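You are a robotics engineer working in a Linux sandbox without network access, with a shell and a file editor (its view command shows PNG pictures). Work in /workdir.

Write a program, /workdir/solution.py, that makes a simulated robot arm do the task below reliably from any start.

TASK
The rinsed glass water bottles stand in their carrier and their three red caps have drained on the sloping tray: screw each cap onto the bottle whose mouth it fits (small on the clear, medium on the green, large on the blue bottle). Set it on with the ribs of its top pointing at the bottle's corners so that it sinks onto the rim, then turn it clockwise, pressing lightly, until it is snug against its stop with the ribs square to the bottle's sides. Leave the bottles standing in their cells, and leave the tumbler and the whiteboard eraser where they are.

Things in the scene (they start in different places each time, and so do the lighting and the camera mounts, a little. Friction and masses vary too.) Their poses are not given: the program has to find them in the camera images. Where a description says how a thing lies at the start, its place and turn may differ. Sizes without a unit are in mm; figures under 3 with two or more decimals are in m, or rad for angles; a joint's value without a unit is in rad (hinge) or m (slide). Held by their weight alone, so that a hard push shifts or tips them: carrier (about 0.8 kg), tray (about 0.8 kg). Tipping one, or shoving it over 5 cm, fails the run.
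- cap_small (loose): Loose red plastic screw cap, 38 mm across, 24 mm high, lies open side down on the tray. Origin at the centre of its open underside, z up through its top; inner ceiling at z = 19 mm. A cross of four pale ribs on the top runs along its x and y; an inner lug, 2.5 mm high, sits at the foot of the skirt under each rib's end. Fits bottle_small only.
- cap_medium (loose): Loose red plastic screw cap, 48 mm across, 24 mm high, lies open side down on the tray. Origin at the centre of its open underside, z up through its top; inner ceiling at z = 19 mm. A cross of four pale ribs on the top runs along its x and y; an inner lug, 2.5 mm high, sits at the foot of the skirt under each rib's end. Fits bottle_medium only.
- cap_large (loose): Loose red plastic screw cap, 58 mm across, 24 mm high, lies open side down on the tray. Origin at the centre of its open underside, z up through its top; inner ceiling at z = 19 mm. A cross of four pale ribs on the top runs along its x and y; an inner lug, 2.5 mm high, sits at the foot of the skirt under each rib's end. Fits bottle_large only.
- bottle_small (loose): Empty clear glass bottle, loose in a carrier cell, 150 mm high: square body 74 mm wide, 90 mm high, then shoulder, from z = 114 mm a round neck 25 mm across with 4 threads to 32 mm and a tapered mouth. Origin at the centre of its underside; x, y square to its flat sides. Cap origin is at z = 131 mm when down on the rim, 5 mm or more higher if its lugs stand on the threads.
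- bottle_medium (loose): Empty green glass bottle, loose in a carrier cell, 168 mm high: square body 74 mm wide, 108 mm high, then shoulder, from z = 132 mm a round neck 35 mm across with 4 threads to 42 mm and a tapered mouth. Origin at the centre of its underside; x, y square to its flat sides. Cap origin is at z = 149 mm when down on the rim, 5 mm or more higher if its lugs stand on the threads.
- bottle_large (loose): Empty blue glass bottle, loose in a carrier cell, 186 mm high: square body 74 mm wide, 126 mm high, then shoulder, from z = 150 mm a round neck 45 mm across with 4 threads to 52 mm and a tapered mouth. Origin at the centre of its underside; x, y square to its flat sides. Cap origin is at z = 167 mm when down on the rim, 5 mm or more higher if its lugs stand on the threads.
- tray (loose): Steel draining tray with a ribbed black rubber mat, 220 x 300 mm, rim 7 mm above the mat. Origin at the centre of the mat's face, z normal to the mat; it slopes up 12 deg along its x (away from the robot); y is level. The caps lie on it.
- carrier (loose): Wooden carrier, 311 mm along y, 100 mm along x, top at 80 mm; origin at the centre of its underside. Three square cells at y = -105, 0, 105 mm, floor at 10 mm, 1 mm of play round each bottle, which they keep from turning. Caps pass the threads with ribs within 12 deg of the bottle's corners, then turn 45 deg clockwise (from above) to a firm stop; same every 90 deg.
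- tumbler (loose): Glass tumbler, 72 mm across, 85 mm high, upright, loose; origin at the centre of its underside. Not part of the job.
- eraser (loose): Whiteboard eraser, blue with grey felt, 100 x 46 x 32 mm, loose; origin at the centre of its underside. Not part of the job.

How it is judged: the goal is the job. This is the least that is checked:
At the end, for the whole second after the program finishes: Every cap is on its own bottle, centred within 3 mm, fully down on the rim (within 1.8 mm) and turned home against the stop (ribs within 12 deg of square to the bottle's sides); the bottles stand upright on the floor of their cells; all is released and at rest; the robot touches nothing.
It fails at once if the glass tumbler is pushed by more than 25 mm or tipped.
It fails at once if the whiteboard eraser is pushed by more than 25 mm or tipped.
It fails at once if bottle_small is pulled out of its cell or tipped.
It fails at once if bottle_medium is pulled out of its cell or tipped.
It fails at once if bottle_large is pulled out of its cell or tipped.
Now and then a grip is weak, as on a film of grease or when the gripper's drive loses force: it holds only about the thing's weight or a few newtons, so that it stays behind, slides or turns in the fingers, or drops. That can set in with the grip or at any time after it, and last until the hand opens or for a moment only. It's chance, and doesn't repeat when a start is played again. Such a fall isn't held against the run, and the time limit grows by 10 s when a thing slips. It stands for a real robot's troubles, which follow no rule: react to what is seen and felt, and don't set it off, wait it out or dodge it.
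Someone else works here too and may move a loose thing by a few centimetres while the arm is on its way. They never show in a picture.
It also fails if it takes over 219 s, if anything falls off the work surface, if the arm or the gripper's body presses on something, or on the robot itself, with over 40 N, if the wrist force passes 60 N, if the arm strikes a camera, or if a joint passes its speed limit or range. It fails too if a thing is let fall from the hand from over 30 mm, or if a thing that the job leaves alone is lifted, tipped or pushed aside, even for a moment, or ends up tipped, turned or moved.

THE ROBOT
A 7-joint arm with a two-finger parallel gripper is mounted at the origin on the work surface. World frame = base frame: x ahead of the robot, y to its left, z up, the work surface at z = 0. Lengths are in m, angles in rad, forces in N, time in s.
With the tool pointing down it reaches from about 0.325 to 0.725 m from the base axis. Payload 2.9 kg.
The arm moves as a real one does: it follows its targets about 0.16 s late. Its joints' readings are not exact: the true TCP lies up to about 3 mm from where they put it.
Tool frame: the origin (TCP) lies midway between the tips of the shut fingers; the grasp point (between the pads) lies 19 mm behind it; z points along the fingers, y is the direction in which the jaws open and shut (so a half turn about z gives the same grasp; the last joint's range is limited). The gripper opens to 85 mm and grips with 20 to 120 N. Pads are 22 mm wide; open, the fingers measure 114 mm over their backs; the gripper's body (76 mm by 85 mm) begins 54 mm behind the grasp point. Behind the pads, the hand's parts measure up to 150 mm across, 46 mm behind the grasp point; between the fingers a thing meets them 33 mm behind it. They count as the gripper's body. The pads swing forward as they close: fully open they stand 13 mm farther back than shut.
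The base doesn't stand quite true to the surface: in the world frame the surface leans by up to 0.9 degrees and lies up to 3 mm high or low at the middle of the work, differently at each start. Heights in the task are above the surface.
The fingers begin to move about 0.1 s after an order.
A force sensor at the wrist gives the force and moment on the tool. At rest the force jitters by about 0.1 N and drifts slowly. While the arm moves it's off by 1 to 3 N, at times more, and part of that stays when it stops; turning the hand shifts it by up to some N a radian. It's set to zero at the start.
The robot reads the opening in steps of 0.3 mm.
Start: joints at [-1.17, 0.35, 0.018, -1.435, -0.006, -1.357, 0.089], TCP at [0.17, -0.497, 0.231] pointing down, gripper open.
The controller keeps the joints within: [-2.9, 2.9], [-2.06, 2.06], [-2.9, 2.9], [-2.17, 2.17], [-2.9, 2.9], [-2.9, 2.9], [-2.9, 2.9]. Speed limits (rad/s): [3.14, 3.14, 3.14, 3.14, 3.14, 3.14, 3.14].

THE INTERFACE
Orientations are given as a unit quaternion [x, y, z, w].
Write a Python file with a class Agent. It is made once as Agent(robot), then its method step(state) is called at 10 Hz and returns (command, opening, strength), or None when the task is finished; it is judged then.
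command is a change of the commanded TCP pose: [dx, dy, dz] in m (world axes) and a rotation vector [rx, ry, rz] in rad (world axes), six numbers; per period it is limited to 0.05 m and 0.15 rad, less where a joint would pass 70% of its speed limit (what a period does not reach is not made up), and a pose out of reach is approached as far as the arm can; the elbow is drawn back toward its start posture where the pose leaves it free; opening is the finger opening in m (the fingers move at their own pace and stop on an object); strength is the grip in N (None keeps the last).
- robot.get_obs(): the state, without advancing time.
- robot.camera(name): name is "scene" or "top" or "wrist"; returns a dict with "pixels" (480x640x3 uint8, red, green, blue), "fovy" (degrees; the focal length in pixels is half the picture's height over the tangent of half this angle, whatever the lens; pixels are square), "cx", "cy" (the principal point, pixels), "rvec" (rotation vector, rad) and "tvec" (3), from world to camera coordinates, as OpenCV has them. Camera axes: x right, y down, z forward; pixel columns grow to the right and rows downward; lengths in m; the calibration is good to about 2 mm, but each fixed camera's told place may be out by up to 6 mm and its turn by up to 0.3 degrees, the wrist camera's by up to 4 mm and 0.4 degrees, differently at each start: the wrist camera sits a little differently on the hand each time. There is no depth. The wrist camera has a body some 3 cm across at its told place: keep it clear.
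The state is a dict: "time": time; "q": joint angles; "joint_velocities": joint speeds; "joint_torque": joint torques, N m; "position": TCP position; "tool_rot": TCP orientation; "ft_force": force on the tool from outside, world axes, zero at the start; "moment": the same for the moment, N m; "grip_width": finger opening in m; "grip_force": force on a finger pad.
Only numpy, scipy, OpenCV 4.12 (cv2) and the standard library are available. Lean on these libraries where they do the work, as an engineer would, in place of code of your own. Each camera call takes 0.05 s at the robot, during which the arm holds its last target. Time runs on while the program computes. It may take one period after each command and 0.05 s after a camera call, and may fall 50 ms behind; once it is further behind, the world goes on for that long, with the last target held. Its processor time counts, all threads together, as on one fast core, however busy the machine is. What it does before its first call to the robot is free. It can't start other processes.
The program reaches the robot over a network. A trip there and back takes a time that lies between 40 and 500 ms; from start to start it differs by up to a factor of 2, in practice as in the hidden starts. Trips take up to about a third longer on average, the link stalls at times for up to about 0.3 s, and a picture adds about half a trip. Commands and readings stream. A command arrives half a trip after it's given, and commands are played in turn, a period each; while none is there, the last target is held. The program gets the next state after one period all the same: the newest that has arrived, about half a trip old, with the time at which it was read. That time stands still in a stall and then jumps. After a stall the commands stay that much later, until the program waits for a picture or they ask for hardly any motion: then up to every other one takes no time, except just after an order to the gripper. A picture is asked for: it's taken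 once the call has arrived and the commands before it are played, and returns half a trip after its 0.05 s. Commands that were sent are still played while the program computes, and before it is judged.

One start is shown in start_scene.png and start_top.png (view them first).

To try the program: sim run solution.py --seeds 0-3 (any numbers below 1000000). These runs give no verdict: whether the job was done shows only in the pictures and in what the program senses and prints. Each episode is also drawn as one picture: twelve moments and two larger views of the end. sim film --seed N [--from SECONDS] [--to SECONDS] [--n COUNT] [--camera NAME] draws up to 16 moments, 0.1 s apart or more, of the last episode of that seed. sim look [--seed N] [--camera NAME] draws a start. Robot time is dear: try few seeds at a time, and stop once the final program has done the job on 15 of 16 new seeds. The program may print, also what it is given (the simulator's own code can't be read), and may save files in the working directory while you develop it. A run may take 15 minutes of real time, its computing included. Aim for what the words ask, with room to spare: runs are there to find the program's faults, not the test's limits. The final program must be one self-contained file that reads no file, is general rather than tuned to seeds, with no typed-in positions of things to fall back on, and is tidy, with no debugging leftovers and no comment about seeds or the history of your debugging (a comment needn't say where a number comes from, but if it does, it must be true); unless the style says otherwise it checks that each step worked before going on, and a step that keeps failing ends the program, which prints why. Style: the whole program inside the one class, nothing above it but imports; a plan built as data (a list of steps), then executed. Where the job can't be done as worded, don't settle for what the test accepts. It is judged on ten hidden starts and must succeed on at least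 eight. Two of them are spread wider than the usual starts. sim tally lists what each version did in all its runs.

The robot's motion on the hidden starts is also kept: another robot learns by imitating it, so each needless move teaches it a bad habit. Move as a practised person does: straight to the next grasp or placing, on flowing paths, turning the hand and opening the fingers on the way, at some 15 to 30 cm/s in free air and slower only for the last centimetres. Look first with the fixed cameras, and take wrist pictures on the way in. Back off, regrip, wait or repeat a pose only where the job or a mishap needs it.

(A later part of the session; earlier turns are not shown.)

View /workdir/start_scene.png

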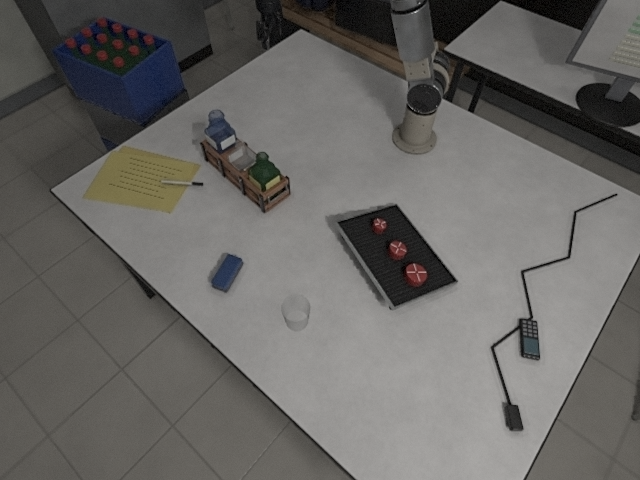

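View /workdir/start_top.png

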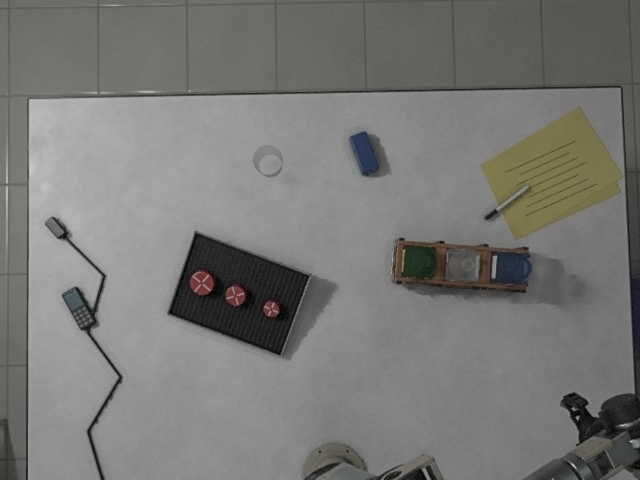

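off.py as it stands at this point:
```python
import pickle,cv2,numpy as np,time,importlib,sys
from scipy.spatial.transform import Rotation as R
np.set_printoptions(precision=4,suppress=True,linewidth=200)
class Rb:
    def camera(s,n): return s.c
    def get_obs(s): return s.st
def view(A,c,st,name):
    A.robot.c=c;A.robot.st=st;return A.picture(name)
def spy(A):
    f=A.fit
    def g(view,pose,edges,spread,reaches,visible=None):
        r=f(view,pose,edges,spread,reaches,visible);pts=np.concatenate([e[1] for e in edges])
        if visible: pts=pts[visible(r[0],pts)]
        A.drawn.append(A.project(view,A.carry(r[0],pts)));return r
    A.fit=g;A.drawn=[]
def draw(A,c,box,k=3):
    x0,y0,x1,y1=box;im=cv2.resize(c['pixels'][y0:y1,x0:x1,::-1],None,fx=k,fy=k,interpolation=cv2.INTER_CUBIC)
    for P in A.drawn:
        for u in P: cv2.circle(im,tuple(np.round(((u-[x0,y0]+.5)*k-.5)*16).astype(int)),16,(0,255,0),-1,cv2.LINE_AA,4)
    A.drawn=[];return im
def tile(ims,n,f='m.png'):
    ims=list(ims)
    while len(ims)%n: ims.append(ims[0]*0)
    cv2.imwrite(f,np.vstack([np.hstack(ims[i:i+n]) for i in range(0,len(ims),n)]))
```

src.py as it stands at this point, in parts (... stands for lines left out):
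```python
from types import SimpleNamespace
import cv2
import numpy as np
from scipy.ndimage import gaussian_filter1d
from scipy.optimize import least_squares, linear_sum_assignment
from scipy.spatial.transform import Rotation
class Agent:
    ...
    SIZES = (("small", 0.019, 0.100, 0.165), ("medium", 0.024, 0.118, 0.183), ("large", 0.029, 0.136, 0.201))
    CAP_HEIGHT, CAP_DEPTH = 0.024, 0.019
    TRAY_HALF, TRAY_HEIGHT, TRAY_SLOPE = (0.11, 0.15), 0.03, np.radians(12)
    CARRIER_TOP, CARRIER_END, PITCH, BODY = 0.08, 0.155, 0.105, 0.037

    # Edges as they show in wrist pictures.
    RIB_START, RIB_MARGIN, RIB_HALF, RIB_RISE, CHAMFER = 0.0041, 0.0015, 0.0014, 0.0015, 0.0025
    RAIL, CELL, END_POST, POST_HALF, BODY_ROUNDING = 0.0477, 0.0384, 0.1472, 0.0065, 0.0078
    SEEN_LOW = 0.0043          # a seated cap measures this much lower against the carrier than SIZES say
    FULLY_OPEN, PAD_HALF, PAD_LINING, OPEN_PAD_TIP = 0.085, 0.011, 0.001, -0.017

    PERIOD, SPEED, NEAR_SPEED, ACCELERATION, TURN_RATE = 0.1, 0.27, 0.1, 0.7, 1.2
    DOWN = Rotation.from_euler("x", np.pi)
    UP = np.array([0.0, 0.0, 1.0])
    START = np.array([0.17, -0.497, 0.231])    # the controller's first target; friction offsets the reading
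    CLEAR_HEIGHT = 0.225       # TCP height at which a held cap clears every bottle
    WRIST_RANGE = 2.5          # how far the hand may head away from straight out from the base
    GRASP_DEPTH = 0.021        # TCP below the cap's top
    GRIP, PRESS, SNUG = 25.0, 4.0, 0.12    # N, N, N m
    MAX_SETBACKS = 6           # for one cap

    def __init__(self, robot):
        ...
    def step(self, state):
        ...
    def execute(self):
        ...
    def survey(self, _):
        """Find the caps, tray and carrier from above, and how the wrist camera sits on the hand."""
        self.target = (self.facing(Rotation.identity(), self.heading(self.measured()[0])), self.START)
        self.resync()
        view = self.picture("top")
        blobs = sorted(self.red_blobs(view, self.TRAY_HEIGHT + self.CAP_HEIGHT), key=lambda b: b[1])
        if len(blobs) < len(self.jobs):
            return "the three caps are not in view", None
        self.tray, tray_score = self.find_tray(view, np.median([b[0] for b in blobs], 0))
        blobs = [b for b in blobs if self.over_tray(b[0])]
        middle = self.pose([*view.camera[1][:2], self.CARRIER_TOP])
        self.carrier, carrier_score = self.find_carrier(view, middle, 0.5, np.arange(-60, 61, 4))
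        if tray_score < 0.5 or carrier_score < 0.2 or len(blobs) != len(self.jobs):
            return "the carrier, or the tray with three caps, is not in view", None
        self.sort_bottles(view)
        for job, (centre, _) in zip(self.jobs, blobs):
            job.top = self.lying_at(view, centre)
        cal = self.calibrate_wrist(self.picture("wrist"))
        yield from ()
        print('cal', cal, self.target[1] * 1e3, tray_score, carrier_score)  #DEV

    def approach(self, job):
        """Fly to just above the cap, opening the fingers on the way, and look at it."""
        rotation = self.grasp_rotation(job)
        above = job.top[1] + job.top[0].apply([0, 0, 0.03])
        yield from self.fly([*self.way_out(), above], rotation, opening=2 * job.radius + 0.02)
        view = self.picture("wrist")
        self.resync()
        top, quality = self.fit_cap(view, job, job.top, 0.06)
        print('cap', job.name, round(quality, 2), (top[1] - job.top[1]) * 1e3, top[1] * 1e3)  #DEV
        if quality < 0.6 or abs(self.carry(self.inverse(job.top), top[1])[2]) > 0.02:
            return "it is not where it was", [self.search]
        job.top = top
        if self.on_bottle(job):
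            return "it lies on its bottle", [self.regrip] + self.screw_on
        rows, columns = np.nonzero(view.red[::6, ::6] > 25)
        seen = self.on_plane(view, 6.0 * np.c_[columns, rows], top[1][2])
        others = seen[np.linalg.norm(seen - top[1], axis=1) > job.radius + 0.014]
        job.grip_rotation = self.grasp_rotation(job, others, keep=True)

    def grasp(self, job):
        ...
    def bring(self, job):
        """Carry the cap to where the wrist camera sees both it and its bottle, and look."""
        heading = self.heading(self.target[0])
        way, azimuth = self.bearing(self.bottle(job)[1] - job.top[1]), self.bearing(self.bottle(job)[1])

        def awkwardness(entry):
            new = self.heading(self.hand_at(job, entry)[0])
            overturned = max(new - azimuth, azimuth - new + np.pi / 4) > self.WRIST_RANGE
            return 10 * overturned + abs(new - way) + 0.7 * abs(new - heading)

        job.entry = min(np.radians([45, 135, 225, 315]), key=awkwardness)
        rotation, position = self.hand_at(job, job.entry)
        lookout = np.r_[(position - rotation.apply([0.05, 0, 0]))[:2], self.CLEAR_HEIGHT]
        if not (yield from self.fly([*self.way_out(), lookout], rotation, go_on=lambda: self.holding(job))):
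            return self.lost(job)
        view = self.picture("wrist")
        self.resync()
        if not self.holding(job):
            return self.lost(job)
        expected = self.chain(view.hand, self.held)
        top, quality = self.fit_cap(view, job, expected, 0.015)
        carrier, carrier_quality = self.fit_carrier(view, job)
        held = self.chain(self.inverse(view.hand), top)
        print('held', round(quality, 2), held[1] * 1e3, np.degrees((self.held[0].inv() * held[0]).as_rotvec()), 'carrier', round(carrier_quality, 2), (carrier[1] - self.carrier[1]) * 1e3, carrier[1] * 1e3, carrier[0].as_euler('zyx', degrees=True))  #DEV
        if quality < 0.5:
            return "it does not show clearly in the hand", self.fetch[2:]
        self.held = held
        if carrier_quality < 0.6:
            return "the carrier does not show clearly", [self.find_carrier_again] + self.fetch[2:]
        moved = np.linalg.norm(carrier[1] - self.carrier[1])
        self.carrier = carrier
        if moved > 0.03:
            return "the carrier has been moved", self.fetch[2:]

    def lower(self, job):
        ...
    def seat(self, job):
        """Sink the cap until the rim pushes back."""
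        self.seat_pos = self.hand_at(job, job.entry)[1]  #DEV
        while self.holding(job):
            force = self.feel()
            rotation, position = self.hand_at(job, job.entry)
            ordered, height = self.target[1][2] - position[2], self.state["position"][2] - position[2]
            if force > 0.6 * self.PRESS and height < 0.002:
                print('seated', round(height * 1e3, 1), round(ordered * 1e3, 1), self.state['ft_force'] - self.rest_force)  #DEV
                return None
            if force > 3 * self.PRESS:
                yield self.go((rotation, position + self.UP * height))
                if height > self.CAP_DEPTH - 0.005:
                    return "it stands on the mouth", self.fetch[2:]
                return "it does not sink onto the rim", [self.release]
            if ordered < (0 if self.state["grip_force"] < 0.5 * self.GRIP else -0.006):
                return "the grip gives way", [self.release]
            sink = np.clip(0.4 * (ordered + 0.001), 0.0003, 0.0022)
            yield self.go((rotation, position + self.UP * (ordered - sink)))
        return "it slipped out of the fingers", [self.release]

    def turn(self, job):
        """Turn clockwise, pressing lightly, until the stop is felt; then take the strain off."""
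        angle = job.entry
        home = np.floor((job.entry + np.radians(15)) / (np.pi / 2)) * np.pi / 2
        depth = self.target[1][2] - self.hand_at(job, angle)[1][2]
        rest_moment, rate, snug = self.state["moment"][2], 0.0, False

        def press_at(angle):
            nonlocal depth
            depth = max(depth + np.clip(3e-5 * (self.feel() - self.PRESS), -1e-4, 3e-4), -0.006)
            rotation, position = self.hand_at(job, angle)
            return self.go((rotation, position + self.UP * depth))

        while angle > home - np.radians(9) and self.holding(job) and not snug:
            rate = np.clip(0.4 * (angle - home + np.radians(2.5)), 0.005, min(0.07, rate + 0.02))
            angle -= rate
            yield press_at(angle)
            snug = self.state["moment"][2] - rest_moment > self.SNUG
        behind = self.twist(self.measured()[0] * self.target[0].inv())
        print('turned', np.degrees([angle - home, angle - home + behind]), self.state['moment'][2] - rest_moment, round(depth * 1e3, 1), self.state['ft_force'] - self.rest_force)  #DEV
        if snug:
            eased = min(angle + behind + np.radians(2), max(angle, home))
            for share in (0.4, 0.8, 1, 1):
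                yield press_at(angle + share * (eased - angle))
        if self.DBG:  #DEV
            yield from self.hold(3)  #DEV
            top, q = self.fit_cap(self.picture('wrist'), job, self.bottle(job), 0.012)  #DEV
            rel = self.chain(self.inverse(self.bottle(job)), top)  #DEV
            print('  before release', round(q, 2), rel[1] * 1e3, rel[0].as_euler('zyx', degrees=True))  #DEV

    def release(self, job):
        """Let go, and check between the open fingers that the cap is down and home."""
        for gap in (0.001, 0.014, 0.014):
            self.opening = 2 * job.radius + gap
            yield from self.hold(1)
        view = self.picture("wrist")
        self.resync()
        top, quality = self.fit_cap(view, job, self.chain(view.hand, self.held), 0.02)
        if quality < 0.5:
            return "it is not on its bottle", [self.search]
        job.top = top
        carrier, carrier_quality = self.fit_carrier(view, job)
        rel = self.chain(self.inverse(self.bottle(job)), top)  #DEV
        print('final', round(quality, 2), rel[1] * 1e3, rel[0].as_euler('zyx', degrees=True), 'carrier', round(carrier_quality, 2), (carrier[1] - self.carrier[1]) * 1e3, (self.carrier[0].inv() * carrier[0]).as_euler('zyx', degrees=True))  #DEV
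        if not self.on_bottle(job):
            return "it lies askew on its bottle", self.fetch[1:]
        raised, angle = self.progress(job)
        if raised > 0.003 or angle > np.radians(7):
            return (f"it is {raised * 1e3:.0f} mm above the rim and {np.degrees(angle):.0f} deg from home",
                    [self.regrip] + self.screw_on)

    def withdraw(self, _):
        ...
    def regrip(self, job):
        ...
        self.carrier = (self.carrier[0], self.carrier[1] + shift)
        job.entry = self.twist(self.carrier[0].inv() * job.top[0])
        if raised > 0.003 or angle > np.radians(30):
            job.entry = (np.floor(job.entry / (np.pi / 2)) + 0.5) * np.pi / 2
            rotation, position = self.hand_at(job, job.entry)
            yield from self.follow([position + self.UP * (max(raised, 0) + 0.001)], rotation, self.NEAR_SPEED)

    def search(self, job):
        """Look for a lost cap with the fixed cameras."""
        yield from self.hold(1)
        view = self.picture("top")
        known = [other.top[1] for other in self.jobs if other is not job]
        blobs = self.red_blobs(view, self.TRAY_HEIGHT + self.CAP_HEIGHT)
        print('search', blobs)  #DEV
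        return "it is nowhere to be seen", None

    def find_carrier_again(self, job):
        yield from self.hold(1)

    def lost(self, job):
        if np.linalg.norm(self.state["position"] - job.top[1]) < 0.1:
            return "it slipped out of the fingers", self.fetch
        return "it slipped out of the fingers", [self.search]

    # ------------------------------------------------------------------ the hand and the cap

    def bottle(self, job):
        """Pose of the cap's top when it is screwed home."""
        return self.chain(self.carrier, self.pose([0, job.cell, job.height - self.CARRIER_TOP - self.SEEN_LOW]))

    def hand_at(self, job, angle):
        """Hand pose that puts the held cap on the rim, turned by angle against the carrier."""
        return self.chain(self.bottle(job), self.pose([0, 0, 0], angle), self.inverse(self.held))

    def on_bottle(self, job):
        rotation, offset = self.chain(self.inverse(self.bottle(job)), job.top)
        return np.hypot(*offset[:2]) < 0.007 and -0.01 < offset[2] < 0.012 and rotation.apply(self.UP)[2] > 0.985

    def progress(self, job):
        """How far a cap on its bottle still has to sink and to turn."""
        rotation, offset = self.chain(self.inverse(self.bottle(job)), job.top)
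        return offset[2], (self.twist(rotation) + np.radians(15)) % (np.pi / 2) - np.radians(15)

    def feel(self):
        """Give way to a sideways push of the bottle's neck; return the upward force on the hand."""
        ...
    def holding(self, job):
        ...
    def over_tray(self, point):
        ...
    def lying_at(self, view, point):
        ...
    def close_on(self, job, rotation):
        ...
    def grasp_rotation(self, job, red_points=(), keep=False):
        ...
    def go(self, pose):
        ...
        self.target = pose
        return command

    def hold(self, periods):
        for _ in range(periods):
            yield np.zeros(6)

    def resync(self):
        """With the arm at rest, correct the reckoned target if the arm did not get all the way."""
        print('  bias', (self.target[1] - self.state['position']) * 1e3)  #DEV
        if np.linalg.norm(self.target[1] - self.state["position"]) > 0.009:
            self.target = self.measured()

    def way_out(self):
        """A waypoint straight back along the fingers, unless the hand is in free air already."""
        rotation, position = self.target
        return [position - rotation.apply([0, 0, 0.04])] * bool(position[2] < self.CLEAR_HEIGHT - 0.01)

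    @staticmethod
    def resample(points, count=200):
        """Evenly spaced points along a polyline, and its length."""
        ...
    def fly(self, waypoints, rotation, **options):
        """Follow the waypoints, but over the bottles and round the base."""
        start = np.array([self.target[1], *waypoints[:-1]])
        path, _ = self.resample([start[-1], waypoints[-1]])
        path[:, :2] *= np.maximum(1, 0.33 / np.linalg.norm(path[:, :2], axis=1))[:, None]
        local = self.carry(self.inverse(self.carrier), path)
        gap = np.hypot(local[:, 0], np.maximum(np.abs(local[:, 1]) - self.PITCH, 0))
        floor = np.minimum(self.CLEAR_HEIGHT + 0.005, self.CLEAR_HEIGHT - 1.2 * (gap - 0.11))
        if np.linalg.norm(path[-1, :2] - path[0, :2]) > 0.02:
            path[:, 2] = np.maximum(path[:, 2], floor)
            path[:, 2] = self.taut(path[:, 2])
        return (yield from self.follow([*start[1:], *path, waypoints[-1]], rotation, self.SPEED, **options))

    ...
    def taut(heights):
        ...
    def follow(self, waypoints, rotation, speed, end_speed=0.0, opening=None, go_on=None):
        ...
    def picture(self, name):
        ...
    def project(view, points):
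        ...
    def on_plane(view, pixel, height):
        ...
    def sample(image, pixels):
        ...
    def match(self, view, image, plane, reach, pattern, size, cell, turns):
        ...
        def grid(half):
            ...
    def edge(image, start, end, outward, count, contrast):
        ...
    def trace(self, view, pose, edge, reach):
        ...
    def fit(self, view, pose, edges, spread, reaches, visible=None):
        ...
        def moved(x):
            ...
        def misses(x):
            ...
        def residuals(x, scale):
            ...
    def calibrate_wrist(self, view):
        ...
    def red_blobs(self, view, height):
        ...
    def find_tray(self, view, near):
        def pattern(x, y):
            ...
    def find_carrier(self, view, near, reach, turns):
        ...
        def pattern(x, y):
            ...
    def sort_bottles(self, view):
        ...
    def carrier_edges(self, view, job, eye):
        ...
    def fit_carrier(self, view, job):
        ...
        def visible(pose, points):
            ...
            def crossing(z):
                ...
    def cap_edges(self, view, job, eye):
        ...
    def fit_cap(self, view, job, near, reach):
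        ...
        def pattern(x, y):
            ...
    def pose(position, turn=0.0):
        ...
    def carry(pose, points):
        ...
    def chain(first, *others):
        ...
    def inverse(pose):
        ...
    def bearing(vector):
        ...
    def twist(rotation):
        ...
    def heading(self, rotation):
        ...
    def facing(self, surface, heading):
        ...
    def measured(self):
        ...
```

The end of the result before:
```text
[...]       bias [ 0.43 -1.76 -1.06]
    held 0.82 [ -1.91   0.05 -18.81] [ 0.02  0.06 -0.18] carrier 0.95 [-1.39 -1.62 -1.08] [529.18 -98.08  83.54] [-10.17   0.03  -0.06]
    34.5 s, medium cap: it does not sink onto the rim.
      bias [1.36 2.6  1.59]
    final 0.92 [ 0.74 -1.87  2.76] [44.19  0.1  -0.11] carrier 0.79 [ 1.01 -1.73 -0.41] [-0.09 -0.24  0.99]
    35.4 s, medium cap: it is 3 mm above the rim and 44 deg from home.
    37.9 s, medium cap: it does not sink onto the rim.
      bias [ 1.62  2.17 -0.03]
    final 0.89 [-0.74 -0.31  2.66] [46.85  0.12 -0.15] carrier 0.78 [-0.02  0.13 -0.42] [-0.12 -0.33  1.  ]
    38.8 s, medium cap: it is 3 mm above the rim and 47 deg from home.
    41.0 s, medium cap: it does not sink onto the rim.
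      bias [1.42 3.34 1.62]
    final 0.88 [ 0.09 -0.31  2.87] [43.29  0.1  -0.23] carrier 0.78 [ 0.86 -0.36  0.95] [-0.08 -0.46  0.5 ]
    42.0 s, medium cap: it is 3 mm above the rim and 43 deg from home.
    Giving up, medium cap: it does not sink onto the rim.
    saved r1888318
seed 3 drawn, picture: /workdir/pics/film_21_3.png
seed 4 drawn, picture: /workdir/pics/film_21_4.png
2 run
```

```bash
cd /workdir; python3 pl.py r1892789 10 38; cp m.png m2.png;  python3 pl.py r1888318 12 42
```

View /workdir/m2.png

View /workdir/m.png

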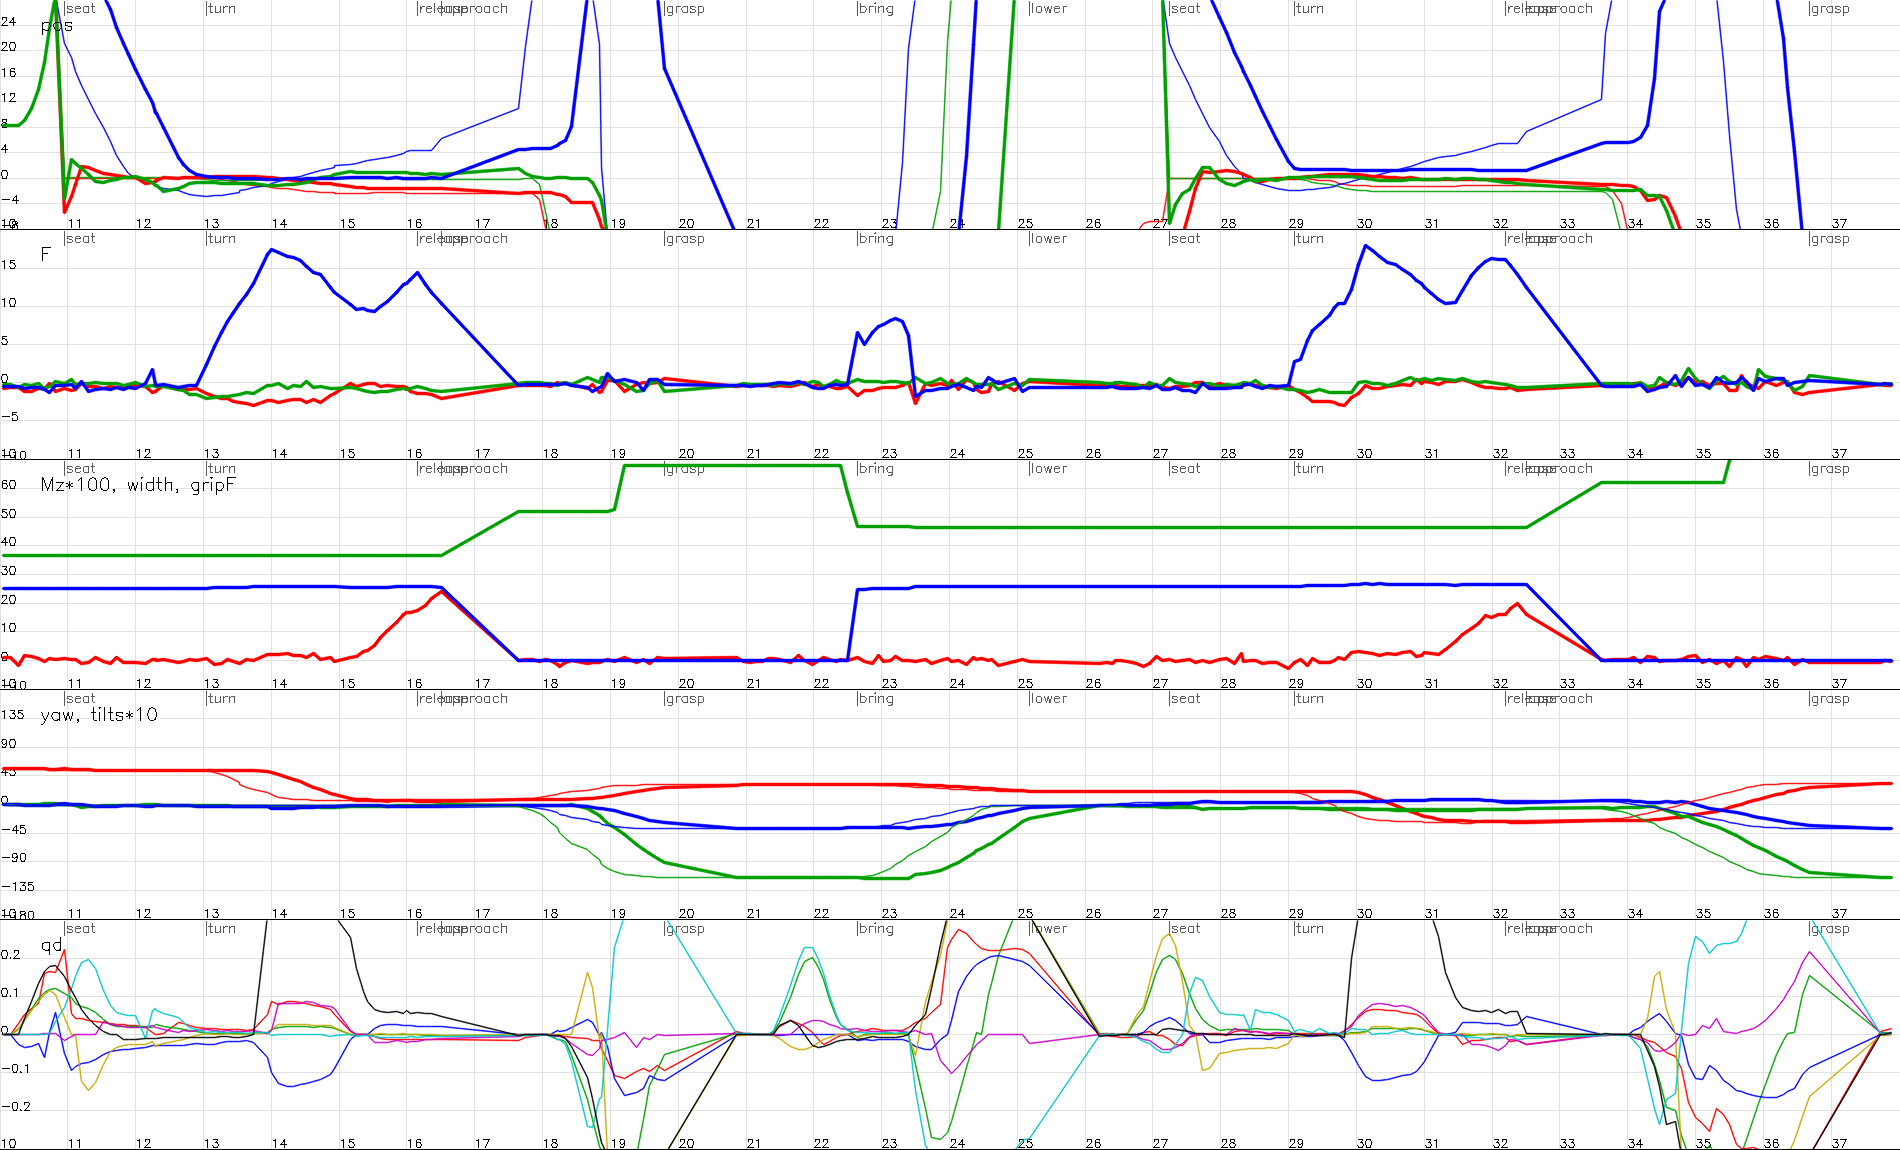

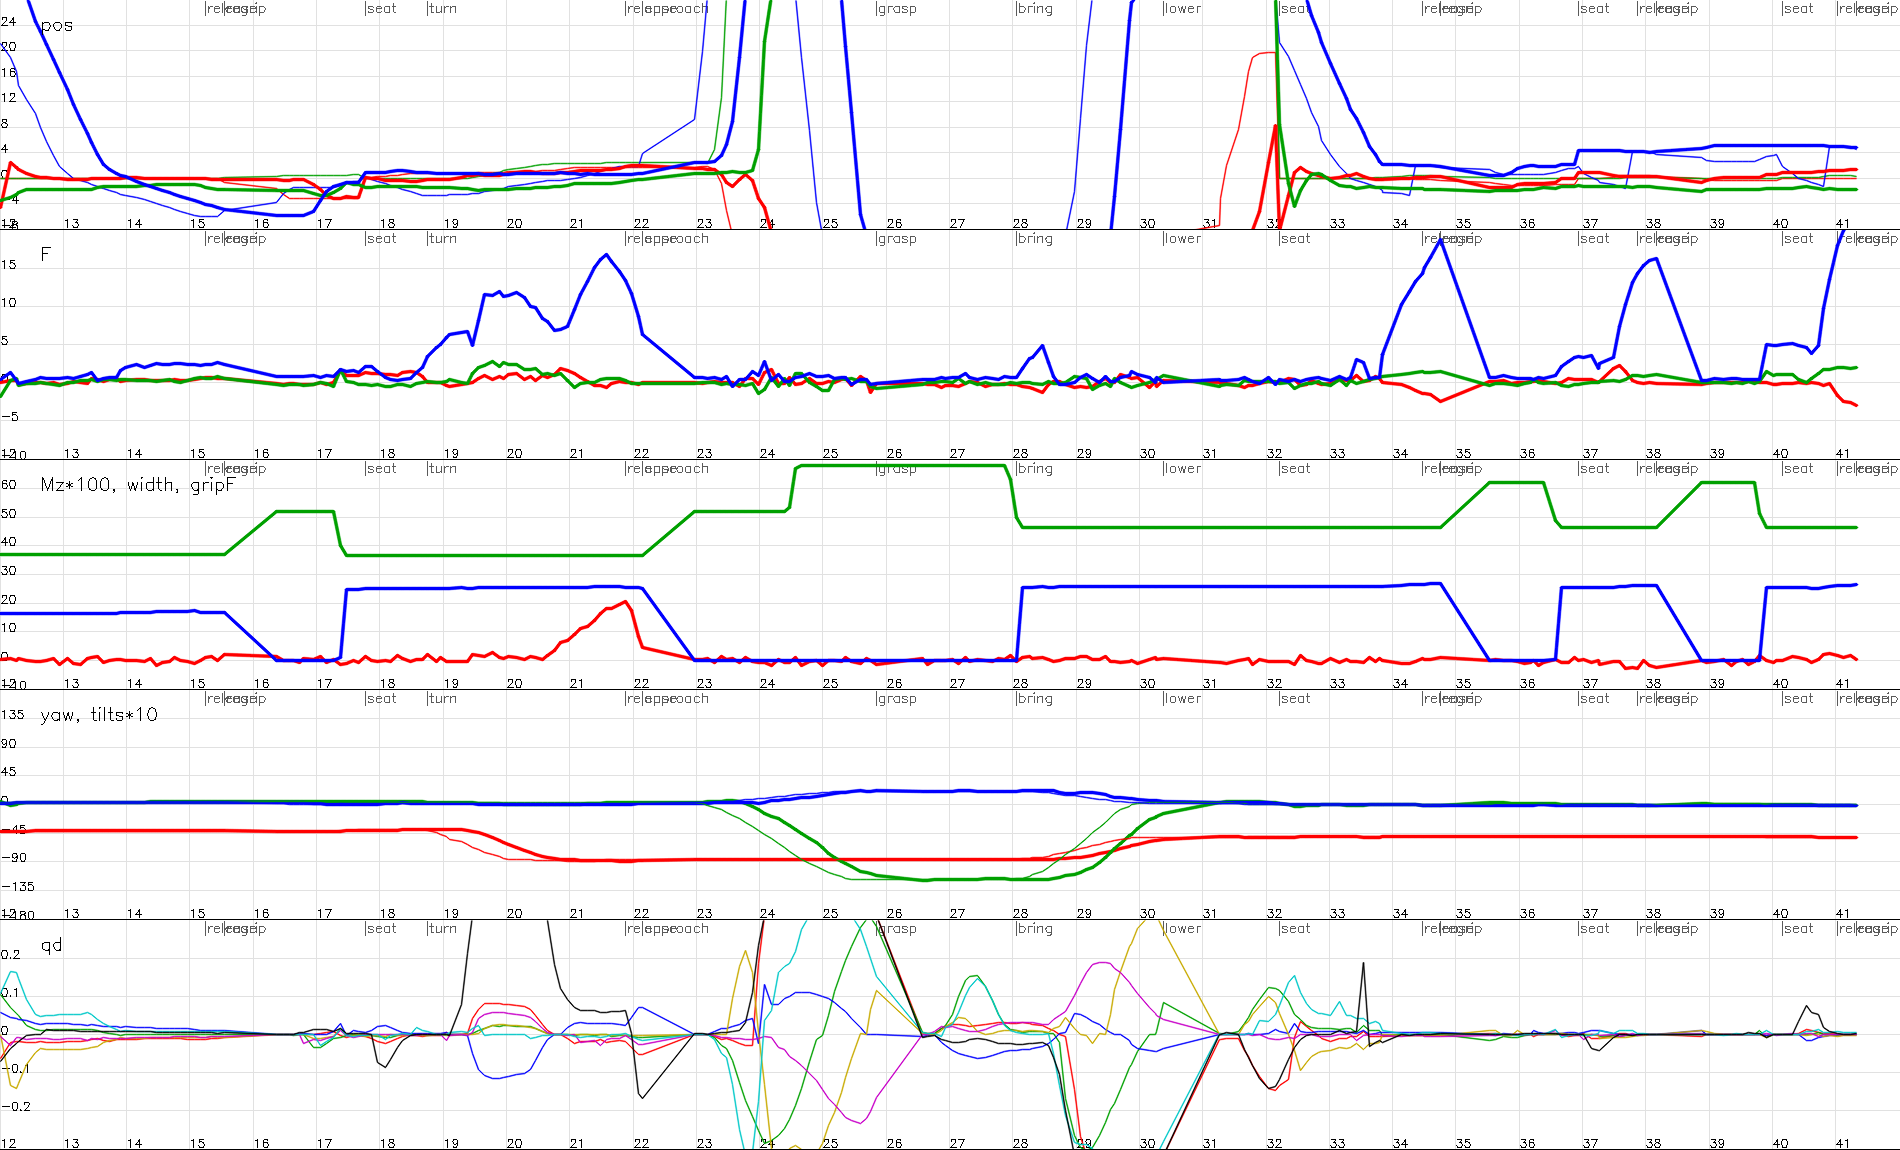

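```bash
cd /workdir; python3 - <<'E'
from off import *
np.set_printoptions(precision=2)
log,pics=pickle.load(open(f'd/r1888318.pk','rb'))
for l in log[:52:2]: print('  ',round(l[0]['time'],2),l[1],l[0]['position'],round(np.hypot(*l[0]['position'][:2]),3),l[0]['q'],l[0]['joint_velocities'])
E
```

```text
   0.0 [ 0.17 -0.49  0.23] [ 0.17 -0.49  0.23] 0.523 [-1.17  0.35  0.02 -1.44 -0.   -1.36  0.09] [ 0. -0. -0. -0.  0. -0.  0.]
   1.27 [ 0.18 -0.48  0.23] [ 0.17 -0.49  0.23] 0.523 [-1.17  0.35  0.02 -1.44 -0.   -1.36  0.09] [-0.  0. -0. -0. -0.  0.  0.]
   1.53 [ 0.19 -0.44  0.22] [ 0.17 -0.49  0.23] 0.523 [-1.17  0.35  0.02 -1.44 -0.   -1.36  0.09] [ 0. -0.  0. -0.  0. -0. -0.]
   1.73 [ 0.2  -0.39  0.21] [ 0.17 -0.49  0.23] 0.522 [-1.17  0.35  0.02 -1.44 -0.   -1.35  0.09] [ 0.06 -0.08 -0.02 -0.08 -0.    0.04  0.04]
   1.93 [ 0.22 -0.34  0.2 ] [ 0.17 -0.48  0.23] 0.511 [-1.15  0.32  0.02 -1.48 -0.   -1.34  0.11] [ 0.18 -0.23 -0.02 -0.34 -0.    0.13  0.14]
   2.12 [ 0.23 -0.29  0.19] [ 0.18 -0.45  0.22] 0.485 [-1.1   0.26  0.01 -1.57 -0.   -1.3   0.15] [ 0.3  -0.36 -0.01 -0.56  0.04  0.21  0.29]
   2.32 [ 0.25 -0.24  0.18] [ 0.2  -0.4   0.21] 0.45 [-1.03  0.19  0.01 -1.69  0.01 -1.26  0.21] [ 0.35 -0.34  0.   -0.51  0.04  0.2   0.33]
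   2.44 [ 0.27 -0.19  0.17] [ 0.21 -0.38  0.21] 0.43 [-0.99  0.15  0.01 -1.75  0.01 -1.24  0.26] [ 0.32 -0.38  0.05 -0.56  0.05  0.2   0.41]
   2.69 [ 0.29 -0.15  0.17] [ 0.22 -0.32  0.2 ] 0.388 [-0.9   0.05  0.03 -1.89  0.03 -1.19  0.38] [ 0.41 -0.38  0.12 -0.53  0.06  0.2   0.52]
   2.91 [ 0.31 -0.1   0.16] [ 0.24 -0.26  0.19] 0.356 [-0.81 -0.03  0.07 -2.    0.04 -1.15  0.5 ] [ 0.44 -0.33  0.18 -0.45  0.08  0.19  0.59]
   3.08 [ 0.33 -0.05  0.15] [ 0.26 -0.22  0.18] 0.338 [-0.73 -0.08  0.1  -2.07  0.06 -1.11  0.6 ] [ 0.47 -0.23  0.23 -0.35  0.08  0.21  0.67]
   3.33 [0.33 0.01 0.14] [ 0.28 -0.16  0.17] 0.328 [-0.59 -0.12  0.15 -2.13  0.07 -1.06  0.78] [ 0.69 -0.07  0.11 -0.2   0.03  0.24  0.77]
   3.51 [0.34 0.06 0.13] [ 0.31 -0.12  0.16] 0.327 [-0.41 -0.12  0.12 -2.16  0.07 -1.01  0.93] [ 1.52  0.   -0.62 -0.09 -0.11  0.25  0.94]
   3.73 [0.36 0.11 0.12] [ 0.32 -0.06  0.15] 0.327 [ 0.02 -0.1  -0.1  -2.17  0.03 -0.96  1.16] [ 2.12  0.13 -1.17 -0.01 -0.21  0.26  1.06]
   3.92 [0.37 0.16 0.11] [ 0.33 -0.01  0.14] 0.329 [ 0.42 -0.07 -0.32 -2.17 -0.01 -0.91  1.37] [ 1.91  0.18 -0.94  0.   -0.16  0.27  1.03]
   3.97 [0.39 0.21 0.1 ] [ 0.33 -0.    0.14] 0.33 [ 0.5  -0.06 -0.35 -2.17 -0.02 -0.89  1.41] [ 1.74  0.19 -0.78 -0.   -0.13  0.27  0.99]
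   4.32 [0.4  0.26 0.09] [0.35 0.08 0.12] 0.355 [ 0.78  0.03 -0.37 -2.16 -0.03 -0.8   1.67] [ 0.2   0.24  0.41  0.09 -0.    0.17  0.45]
   4.53 [0.41 0.3  0.09] [0.36 0.12 0.12] 0.376 [ 0.81  0.08 -0.34 -2.13 -0.03 -0.77  1.76] [ 0.18  0.35  0.19  0.2  -0.06  0.16  0.47]
   4.67 [0.42 0.31 0.08] [0.37 0.15 0.11] 0.398 [ 0.84  0.14 -0.3  -2.1  -0.04 -0.75  1.83] [ 0.31  0.42  0.24  0.3  -0.04  0.15  0.51]
   4.89 [0.42 0.31 0.08] [0.38 0.21 0.1 ] 0.436 [ 0.89  0.23 -0.25 -2.02 -0.04 -0.73  1.93] [ 0.18  0.44  0.19  0.39 -0.04  0.06  0.43]
   5.89 [0.42 0.31 0.08] [0.42 0.31 0.08] 0.52 [ 0.94  0.41 -0.18 -1.83 -0.07 -0.73  2.08] [-0.01  0.    0.    0.   -0.   -0.    0.  ]
   6.03 [0.43 0.32 0.07] [0.42 0.31 0.08] 0.52 [ 0.94  0.41 -0.18 -1.83 -0.07 -0.73  2.08] [-0.  0.  0.  0. -0.  0.  0.]
   6.28 [0.43 0.32 0.05] [0.42 0.31 0.08] 0.521 [ 0.94  0.41 -0.18 -1.83 -0.07 -0.73  2.08] [-0.01  0.02  0.01  0.01 -0.    0.    0.  ]
   6.49 [0.43 0.32 0.04] [0.42 0.31 0.08] 0.524 [ 0.93  0.43 -0.17 -1.83 -0.07 -0.73  2.08] [-0.04  0.09  0.03  0.03  0.    0.07 -0.  ]
   6.69 [0.43 0.32 0.04] [0.42 0.32 0.07] 0.529 [ 0.92  0.45 -0.17 -1.82 -0.07 -0.7   2.07] [-0.05  0.15  0.03  0.01 -0.    0.15 -0.01]
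   6.9 [0.43 0.32 0.04] [0.43 0.32 0.05] 0.534 [ 0.91  0.48 -0.16 -1.82 -0.07 -0.67  2.07] [-0.04  0.13  0.03  0.    0.    0.15 -0.01]
```

```bash
cd /workdir; cat > ed.py <<'E'
s=open('src.py').read()
def rep(a,b):
    global s
    assert s.count(a)==1,(s.count(a),a); s=s.replace(a,b)
def between(a,b,new):
    global s
    i=s.index(a);j=s.index(b,i);s=s[:i]+new+s[j:]
def save(): open('src.py','w').write(s)
E
python3 - <<'E'
from ed import *
import ed
rep('''    SEEN_LOW = 0.0043          # a seated cap measures this much lower against the carrier than SIZES say
''','''    SEEN_LOW = {"small": 0.0041, "medium": 0.0018, "large": 0.0034}    # seated caps, against SIZES
''')
rep('self.SEEN_LOW]))','self.SEEN_LOW[job.name]]))')
between('    START = ','    CLEAR_HEIGHT =','')
between('        self.target = (self.facing(Rotation.identity()','        view = self.picture("top")','        self.target = self.measured()\n')
between('    def resync(','    def way_out','''    def resync(self):
        """With the arm at rest, draw the reckoned target toward the reading, which friction offsets."""
        (rotation, position), (read_rotation, read_position) = self.target, self.measured()
        print('  bias', (self.target[1] - self.state['position']) * 1e3)  #DEV
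        trust = 1.0 if np.linalg.norm(read_position - position) > 0.0035 else 0.4
        turn = Rotation.from_rotvec(trust * (read_rotation * rotation.inv()).as_rotvec())
        self.target = (turn * rotation, position + trust * (read_position - position))

''')
rep('''        view = self.picture("wrist")
        self.resync()
        top, quality = self.fit_cap(view, job, self.chain(view.hand, self.held), 0.02)''','''        view = self.picture("wrist")
        top, quality = self.fit_cap(view, job, self.chain(view.hand, self.held), 0.02)''')
rep('''        carrier, carrier_quality = self.fit_carrier(view, job)
        rel =''','''        rel =''')
rep(''', 'carrier', round(carrier_quality, 2), (carrier[1] - self.carrier[1]) * 1e3, (self.carrier[0].inv() * carrier[0]).as_euler('zyx', degrees=True))  #DEV''',')  #DEV')
rep('''        path[:, :2] *= np.maximum(1, 0.33 / np.linalg.norm(path[:, :2], axis=1))[:, None]
''','''        radius = np.linalg.norm(path[:, :2], axis=1)
        least = np.minimum(np.linspace(radius[0], radius[-1], len(path)), 0.42)
        path[:, :2] *= np.maximum(1, least / radius)[:, None]
''')
rep("force > 0.6 * self.PRESS and height < 0.002:","force > 0.6 * self.PRESS and height < 0.003:")
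rep("< 0.5 * self.GRIP else","< 0.8 * self.GRIP else")
rep("depth = self.target[1][2] - self.hand_at(job, angle)[1][2]","depth = self.state[\"position\"][2] - 0.0005 - self.hand_at(job, angle)[1][2]")
rep("np.radians(2.5)), 0.005,","np.radians(2.5)), 0.004,")
rep("sink = np.clip(0.4 * (ordered + 0.001), 0.0003, 0.0022)","sink = np.clip(0.4 * (ordered + 0.0005), 0.00025, 0.0022)")
between('        if self.DBG','    def release','\n')
between('    def search(','    def lost(','''    def search(self, job):
        """Find a lost cap with the fixed cameras, swinging the arm aside if it hides it."""
        for attempt in range(2):
            for camera in ("top", "scene"):
                view = self.picture(camera)
                others = self.project(view, np.array([o.top[1] for o in self.jobs if o is not job]))
                strays = [(radius, centre) for centre, radius in self.red_blobs(view, self.CAP_HEIGHT)
                          if np.linalg.norm(self.project(view, centre) - others, axis=1).min() > 14]
                print('search', camera, strays)  #DEV
                if strays:
                    job.top = self.lying_at(view, max(strays, key=lambda stray: stray[0])[1])
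                    return None
            if attempt == 0:
                yield from self.swing_aside()
        return "it is nowhere to be seen", None

    def swing_aside(self):
        side = 1 if self.bearing(self.target[1]) > 0 else -1
        swing = Rotation.from_euler("z", 1.1 * side)
        goal = swing.apply([0.45, 0, self.CLEAR_HEIGHT + 0.03])
        heading = np.clip(self.heading(self.target[0]), *(1.1 * side + np.array([-1, 1]) * self.WRIST_RANGE))
        yield from self.fly([*self.way_out(), goal], self.facing(Rotation.identity(), heading))

    def find_carrier_again(self, job):
        """Find the carrier from above, with the arm out of the way."""
        yield from self.swing_aside()
        view = self.picture("top")
        carrier, score = self.find_carrier(view, self.pose(self.carrier[1]), 0.15, np.arange(-60, 61, 4))
        if score < 0.2:
            return "the carrier is nowhere to be seen", None
        self.carrier = carrier

''')
ed.s=ed.s.replace('[self.search]','[self.search] + self.fetch')
save()
E
cat src.py dev.part > dev.py; sim run dev.py --seeds 4-9 | grep -v bias
```

```text
seed 4: ran (50.96 s, 0.27 s of it while the program computed)
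  peaks (forces smoothed over 0.04 s; joint_speed as a share of its limit): {'wrist_N': 20.06, 'joint_speed': 0.33}
  printed:
    cal 0.9852941176470589 [ 170.8  -494.17  225.6 ] 0.9282451272010803 0.5745335817337036
    cap small 0.92 [3.29 4.73 6.11] [426.98 318.53  58.97]
    held 0.82 [  4.17   0.26 -20.74] [-0.09  0.09 -0.59] carrier 0.94 [5.88 1.22 4.49] [530.6  -98.5   84.49] [-10.24   0.44   0.2 ]
    seated 0.0 -1.5 [-0.89  2.89  6.07]
    turned [-6.46 -5.47] 0.1289320609865526 1.0 [ 0.26 -0.78 -3.09]
    final 0.89 [ 0.02 -3.24  0.57] [ 3.71  0.   -0.11]
    cap medium 0.94 [4.15 4.45 7.05] [415.87 397.96  60.35]
    held 0.77 [ -1.88   0.11 -19.81] [0.05 0.08 0.27] carrier 0.93 [-2.86 -3.69 -0.88] [529.11 -97.98  83.6 ] [-10.21   0.    -0.13]
    seated -0.6 -2.0 [0.71 2.96 3.47]
    turned [-3.48 -1.76] 0.14409644150276776 2.4 [ 2.59 -0.88  5.54]
    final 0.82 [-0.7  -6.6   0.35] [-0.07  0.51 -0.26]
    cap large 0.96 [5.81 4.12 8.64] [443.06 224.1   60.88]
    held 0.8 [ -1.94   0.34 -20.47] [ 0.06 -0.06  0.21] carrier 0.99 [ 0.74 -5.79  1.46] [532.86 -98.48  85.06] [-10.14  -0.14   0.12]
    seated 0.6 -1.0 [0.88 2.45 7.27]
    turned [-3.25 -2.3 ] 0.15052290459182785 3.3 [ 2.3  -0.68  0.31]
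    final 0.84 [-0.51 -1.97  0.86] [1.73 0.37 0.02]
    All three caps are screwed on.
    saved r1911527
seed 5: ran (51.55 s, 0.36 s of it while the program computed)
  peaks (forces smoothed over 0.04 s; joint_speed as a share of its limit): {'wrist_N': 16.08, 'joint_speed': 0.28}
  printed:
    cal 0.9705882352941176 [ 173.37 -493.22  228.54] 0.9318497180938721 0.49963340163230896
    cap small 0.97 [1.95 0.11 1.33] [527.21 -19.84  54.87]
    held 0.92 [ -1.35   0.49 -20.18] [0.08 0.01 0.14] carrier 0.88 [-2.43 -1.42  4.17] [560.   254.    84.17] [-5.66  0.12  0.31]
    seated -1.0 -2.2 [-1.35 -1.97  3.27]
    turned [-4.62 -2.9 ] 0.13501770134403707 3.0 [-0.23 -0.92 13.58]
    final 0.92 [-0.49  2.58 -0.95] [1.01 0.35 0.03]
    cap medium 0.98 [ 2.87 -0.27  1.18] [520.7  -93.78  54.79]
    held 0.94 [  0.22   0.44 -20.62] [0.16 0.04 0.13] carrier 0.83 [ 5.16  2.65 -0.65] [563.95 253.71  83.52] [-5.44  0.75  0.59]
    seated -2.1 -3.5 [-0.96 -0.66  3.01]
    turned [-4.16 -2.49] 0.1479377797259099 1.6 [-0.14 -1.07 11.27]
    final 0.89 [-0.07  0.43 -1.54] [0.27 0.05 0.26]
    cap large 0.98 [ 3.49 -1.11 -0.19] [ 512.22 -188.59   53.58]
    held 0.88 [  0.7    0.24 -20.59] [ 0.27 -0.07  0.3 ] carrier 0.93 [-0.89  1.06 -0.77] [561.72 253.75  82.76] [-5.49  0.06  1.07]
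    seated 0.6 -1.2 [-0.39 -0.06  4.2 ]
    turned [-4.62 -2.49] 0.14094914779104736 4.9 [ 0.06  0.12 13.25]
    final 0.89 [-0.71 -0.14  0.84] [-90.98   0.06  -0.18]
    All three caps are screwed on.
    saved r1910494
seed 6: ran (57.33 s, 0.33 s of it while the program computed)
  peaks (forces smoothed over 0.04 s; joint_speed as a share of its limit): {'wrist_N': 19.43, 'joint_speed': 0.26}
  printed:
    cal 1.0 [ 171.62 -496.55  230.77] 0.8251922130584717 0.45810627937316895
    cap small 0.92 [1.91 9.26 5.44] [505.74 308.45  59.14]
    held 0.79 [  0.94   0.61 -17.4 ] [-0.07  0.14  0.05] carrier 0.9 [4.06 5.6  3.88] [ 486.62 -229.26   83.88] [-3.46 -0.12  0.62]
    seated 0.1 -2.0 [-0.17  0.52  2.44]
    turned [-6.46 -4.61] 0.14409651298644502 0.8 [-0.45 -0.86 -4.36]
    final 0.86 [-0.89  0.12  0.08] [-88.63   0.16   0.01]
    cap medium 0.93 [3.76 8.55 8.01] [486.94 221.2   60.58]
    held 0.82 [ -0.18   0.57 -19.29] [-0.16  0.02  0.15] carrier 0.9 [-1.77 -0.41 -0.35] [ 487.94 -229.44   83.54] [-3.46 -0.14  0.45]
    seated -1.2 -2.2 [0.06 0.55 3.04]
    turned [-6.  -4.4] 0.1665148115858376 -0.6 [-1.49  1.26 -1.01]
    final 0.87 [-1.15 -0.19 -0.33] [-90.72   0.34  -0.06]
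    cap large 0.96 [3.75 9.18 5.58] [524.43 384.66  59.99]
    held 0.82 [ -0.14   0.49 -20.22] [-0.2   0.01  0.01] carrier 0.97 [-5.93  1.3  -0.68] [ 484.4  -228.62   82.85] [-3.67  0.21  0.45]
    seated 0.9 -1.7 [-0.75  0.22  6.04]
    turned [-3.71 -1.65] 0.12681764729089298 4.2 [ 2.   -0.71 -1.53]
    final 0.79 [0.4  0.42 1.04] [-88.08   0.11  -0.18]
    All three caps are screwed on.
    saved r1912434
seed 7: ran (63.35 s, 0.38 s of it while the program computed)
  peaks (forces smoothed over 0.04 s; joint_speed as a share of its limit): {'wrist_N': 19.7, 'joint_speed': 0.32}
  printed:
    cal 1.0 [ 173.25 -493.28  225.88] 0.9285606741905212 0.4773370027542114
    cap small 0.98 [1.57 3.05 5.03] [479.56 -15.76  57.4 ]
    held 0.89 [ -1.57   0.3  -19.19] [-0.08 -0.    0.01] carrier 0.99 [-0.58  2.06  3.85] [453.56 267.38  83.85] [-6.83 -0.3  -0.16]
    seated -0.3 -2.5 [-0.51 -2.28  3.76]
    turned [-6.46 -4.49] 0.13444320682888947 1.6 [-0.8  -0.56 -4.74]
    final 0.89 [-0.25 -0.71 -0.82] [ 6.02 -0.24  0.2 ]
    cap medium 0.98 [1.79 1.74 2.13] [ 545.32 -175.86   56.06]
    26.6 s, medium cap: it slipped out of the fingers.
    cap medium 0.98 [-2.61 -0.16 -0.53] [ 542.7  -176.02   55.52]
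    held 0.93 [  2.49   0.17 -19.67] [ 0.05 -0.05  0.42] carrier 0.88 [-0.99  1.95  0.69] [451.1  267.26  84.54] [-6.78 -0.24  0.38]
    seated -0.6 -2.7 [ 0.31 -1.21  3.4 ]
    turned [-5.77 -3.82] 0.15237543726602318 1.5 [-0.22 -0.58 -5.89]
    final 0.85 [-0.78  0.7  -0.41] [ 0.43 -0.22  0.38]
    cap large 0.98 [2.84 2.29 4.32] [509.44 -87.31  57.26]
    held 0.97 [ -0.43   0.19 -20.36] [0.04 0.02 0.13] carrier 0.88 [1.95 1.56 0.33] [452.96 267.7   84.87] [-7.13 -0.2   0.71]
    seated 0.8 -1.5 [-0.24 -0.75  3.11]
    turned [-4.85 -3.2 ] 0.1457500995950611 3.7 [ 0.68 -0.2  -4.87]
    final 0.92 [0.2  0.88 0.82] [ 1.78 -0.23  0.22]
    All three caps are screwed on.
    saved r1914295
seed 8: ran (56.24 s, 0.33 s of it while the program computed)
  peaks (forces smoothed over 0.04 s; joint_speed as a share of its limit): {'wrist_N': 18.59, 'joint_speed': 0.28}
  printed:
    cal 1.0 [ 170.6  -494.24  228.28] 0.9014909863471985 0.5208845138549805
    cap small 0.94 [-1.09  8.42  2.06] [571.08 262.56  55.22]
    held 0.77 [  6.72   0.18 -19.45] [-0.   -0.06 -0.42] carrier 0.91 [0.04 4.22 0.9 ] [ 514.05 -286.11   80.9 ] [6.19 0.25 0.45]
    seated 1.5 -1.2 [0.02 4.29 5.51]
    turned [-5.54 -4.21] 0.1289992706357712 2.7 [ 1.04 -0.96 -0.56]
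    final 0.92 [-2.4  -3.68  1.  ] [-84.98   0.09  -0.2 ]
    cap medium 0.95 [1.92 6.19 3.46] [557.31 176.16  56.21]
    held 0.92 [  1.26   0.45 -19.74] [-0.11  0.19  0.25] carrier 0.97 [-1.41 -4.59 -0.64] [ 515.94 -285.18   80.26] [6.25 0.4  0.6 ]
    seated 0.5 -1.7 [-0.63  0.39  4.64]
    turned [-3.71 -1.83] 0.14970923595620358 2.7 [ 1.98 -1.72 -0.86]
    final 0.86 [0.3  0.59 1.06] [-88.59   0.14  -0.08]
    cap large 0.96 [0.5  7.22 1.92] [588.91 342.19  55.49]
    held 0.86 [  0.53   0.2  -20.23] [-0.12  0.16  0.14] carrier 0.98 [-3.3  -0.29 -0.25] [ 513.29 -285.72   80.01] [6.21 0.34 0.26]
    seated 1.9 -1.2 [-0.1   1.57  2.64]
    turned [-3.25 -1.03] 0.12268907799872934 4.3 [ 2.4  -0.6   0.31]
    final 0.82 [-0.81 -2.58  1.94] [ 2.74  0.08 -0.06]
    All three caps are screwed on.
    saved r1921556
seed 9: ran (60.17 s, 0.32 s of it while the program computed)
  peaks (forces smoothed over 0.04 s; joint_speed as a share of its limit): {'wrist_N': 18.01, 'joint_speed': 0.32}
  printed:
    cal 1.0 [ 170.91 -494.19  225.62] 0.8981254696846008 0.5858879089355469
    cap small 0.94 [-5.02 -2.5   2.03] [ 580.45 -107.69   55.68]
    held 0.82 [ -3.93   0.58 -20.56] [ 0.09  0.03 -0.03] carrier 0.83 [-7.33 -1.54 -0.6 ] [483.66 284.33  79.4 ] [5.82 0.15 0.23]
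    seated 0.2 -2.2 [ 1.49 -4.29  6.01]
    turned [-6.69 -4.28] 0.12807484429534882 1.1 [-0.47  0.14 -4.04]
    final 0.93 [-0.4   3.02  0.32] [ 0.74  0.07 -0.05]
    cap medium 0.94 [-4.02 -2.28  2.16] [ 622.14 -182.59   55.94]
    held 0.92 [  0.12   0.36 -20.44] [ 0.13 -0.02 -0.09] carrier 0.98 [-0.77  6.45  1.49] [485.48 283.47  80.89] [5.92 0.22 0.23]
    seated -1.7 -3.5 [-0.29 -0.61  2.83]
    turned [-7.14 -4.24] 0.1520908894232794 5.4 [ 0.67 -0.36  6.6 ]
    final 0.91 [-2.04 -0.26 -1.34] [ 1.48 -0.01 -0.09]
    cap large 0.97 [-3.68 -2.94  1.95] [ 660.39 -252.28   55.96]
    held 0.92 [ -0.22   0.35 -20.27] [-0.04 -0.01 -0.14] carrier 0.97 [-2.06  0.77 -2.29] [482.66 283.85  78.6 ] [4.46 0.53 0.56]
    seated 0.3 -1.7 [ 0.47 -0.31  2.57]
    turned [-4.85 -2.17] 0.12348991005800829 4.2 [ 0.8  -0.26 10.46]
    final 0.92 [-1.14 -0.02  0.39] [-0.28  0.33 -0.14]
    All three caps are screwed on.
    saved r1923679
seed 4 drawn, picture: /workdir/pics/film_27_4.png
seed 5 drawn, picture: /workdir/pics/film_27_5.png
seed 6 drawn, picture: /workdir/pics/film_27_6.png
seed 7 drawn, picture: /workdir/pics/film_27_7.png
seed 8 drawn, picture: /workdir/pics/film_27_8.png
seed 9 drawn, picture: /workdir/pics/film_27_9.png
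6 run
```

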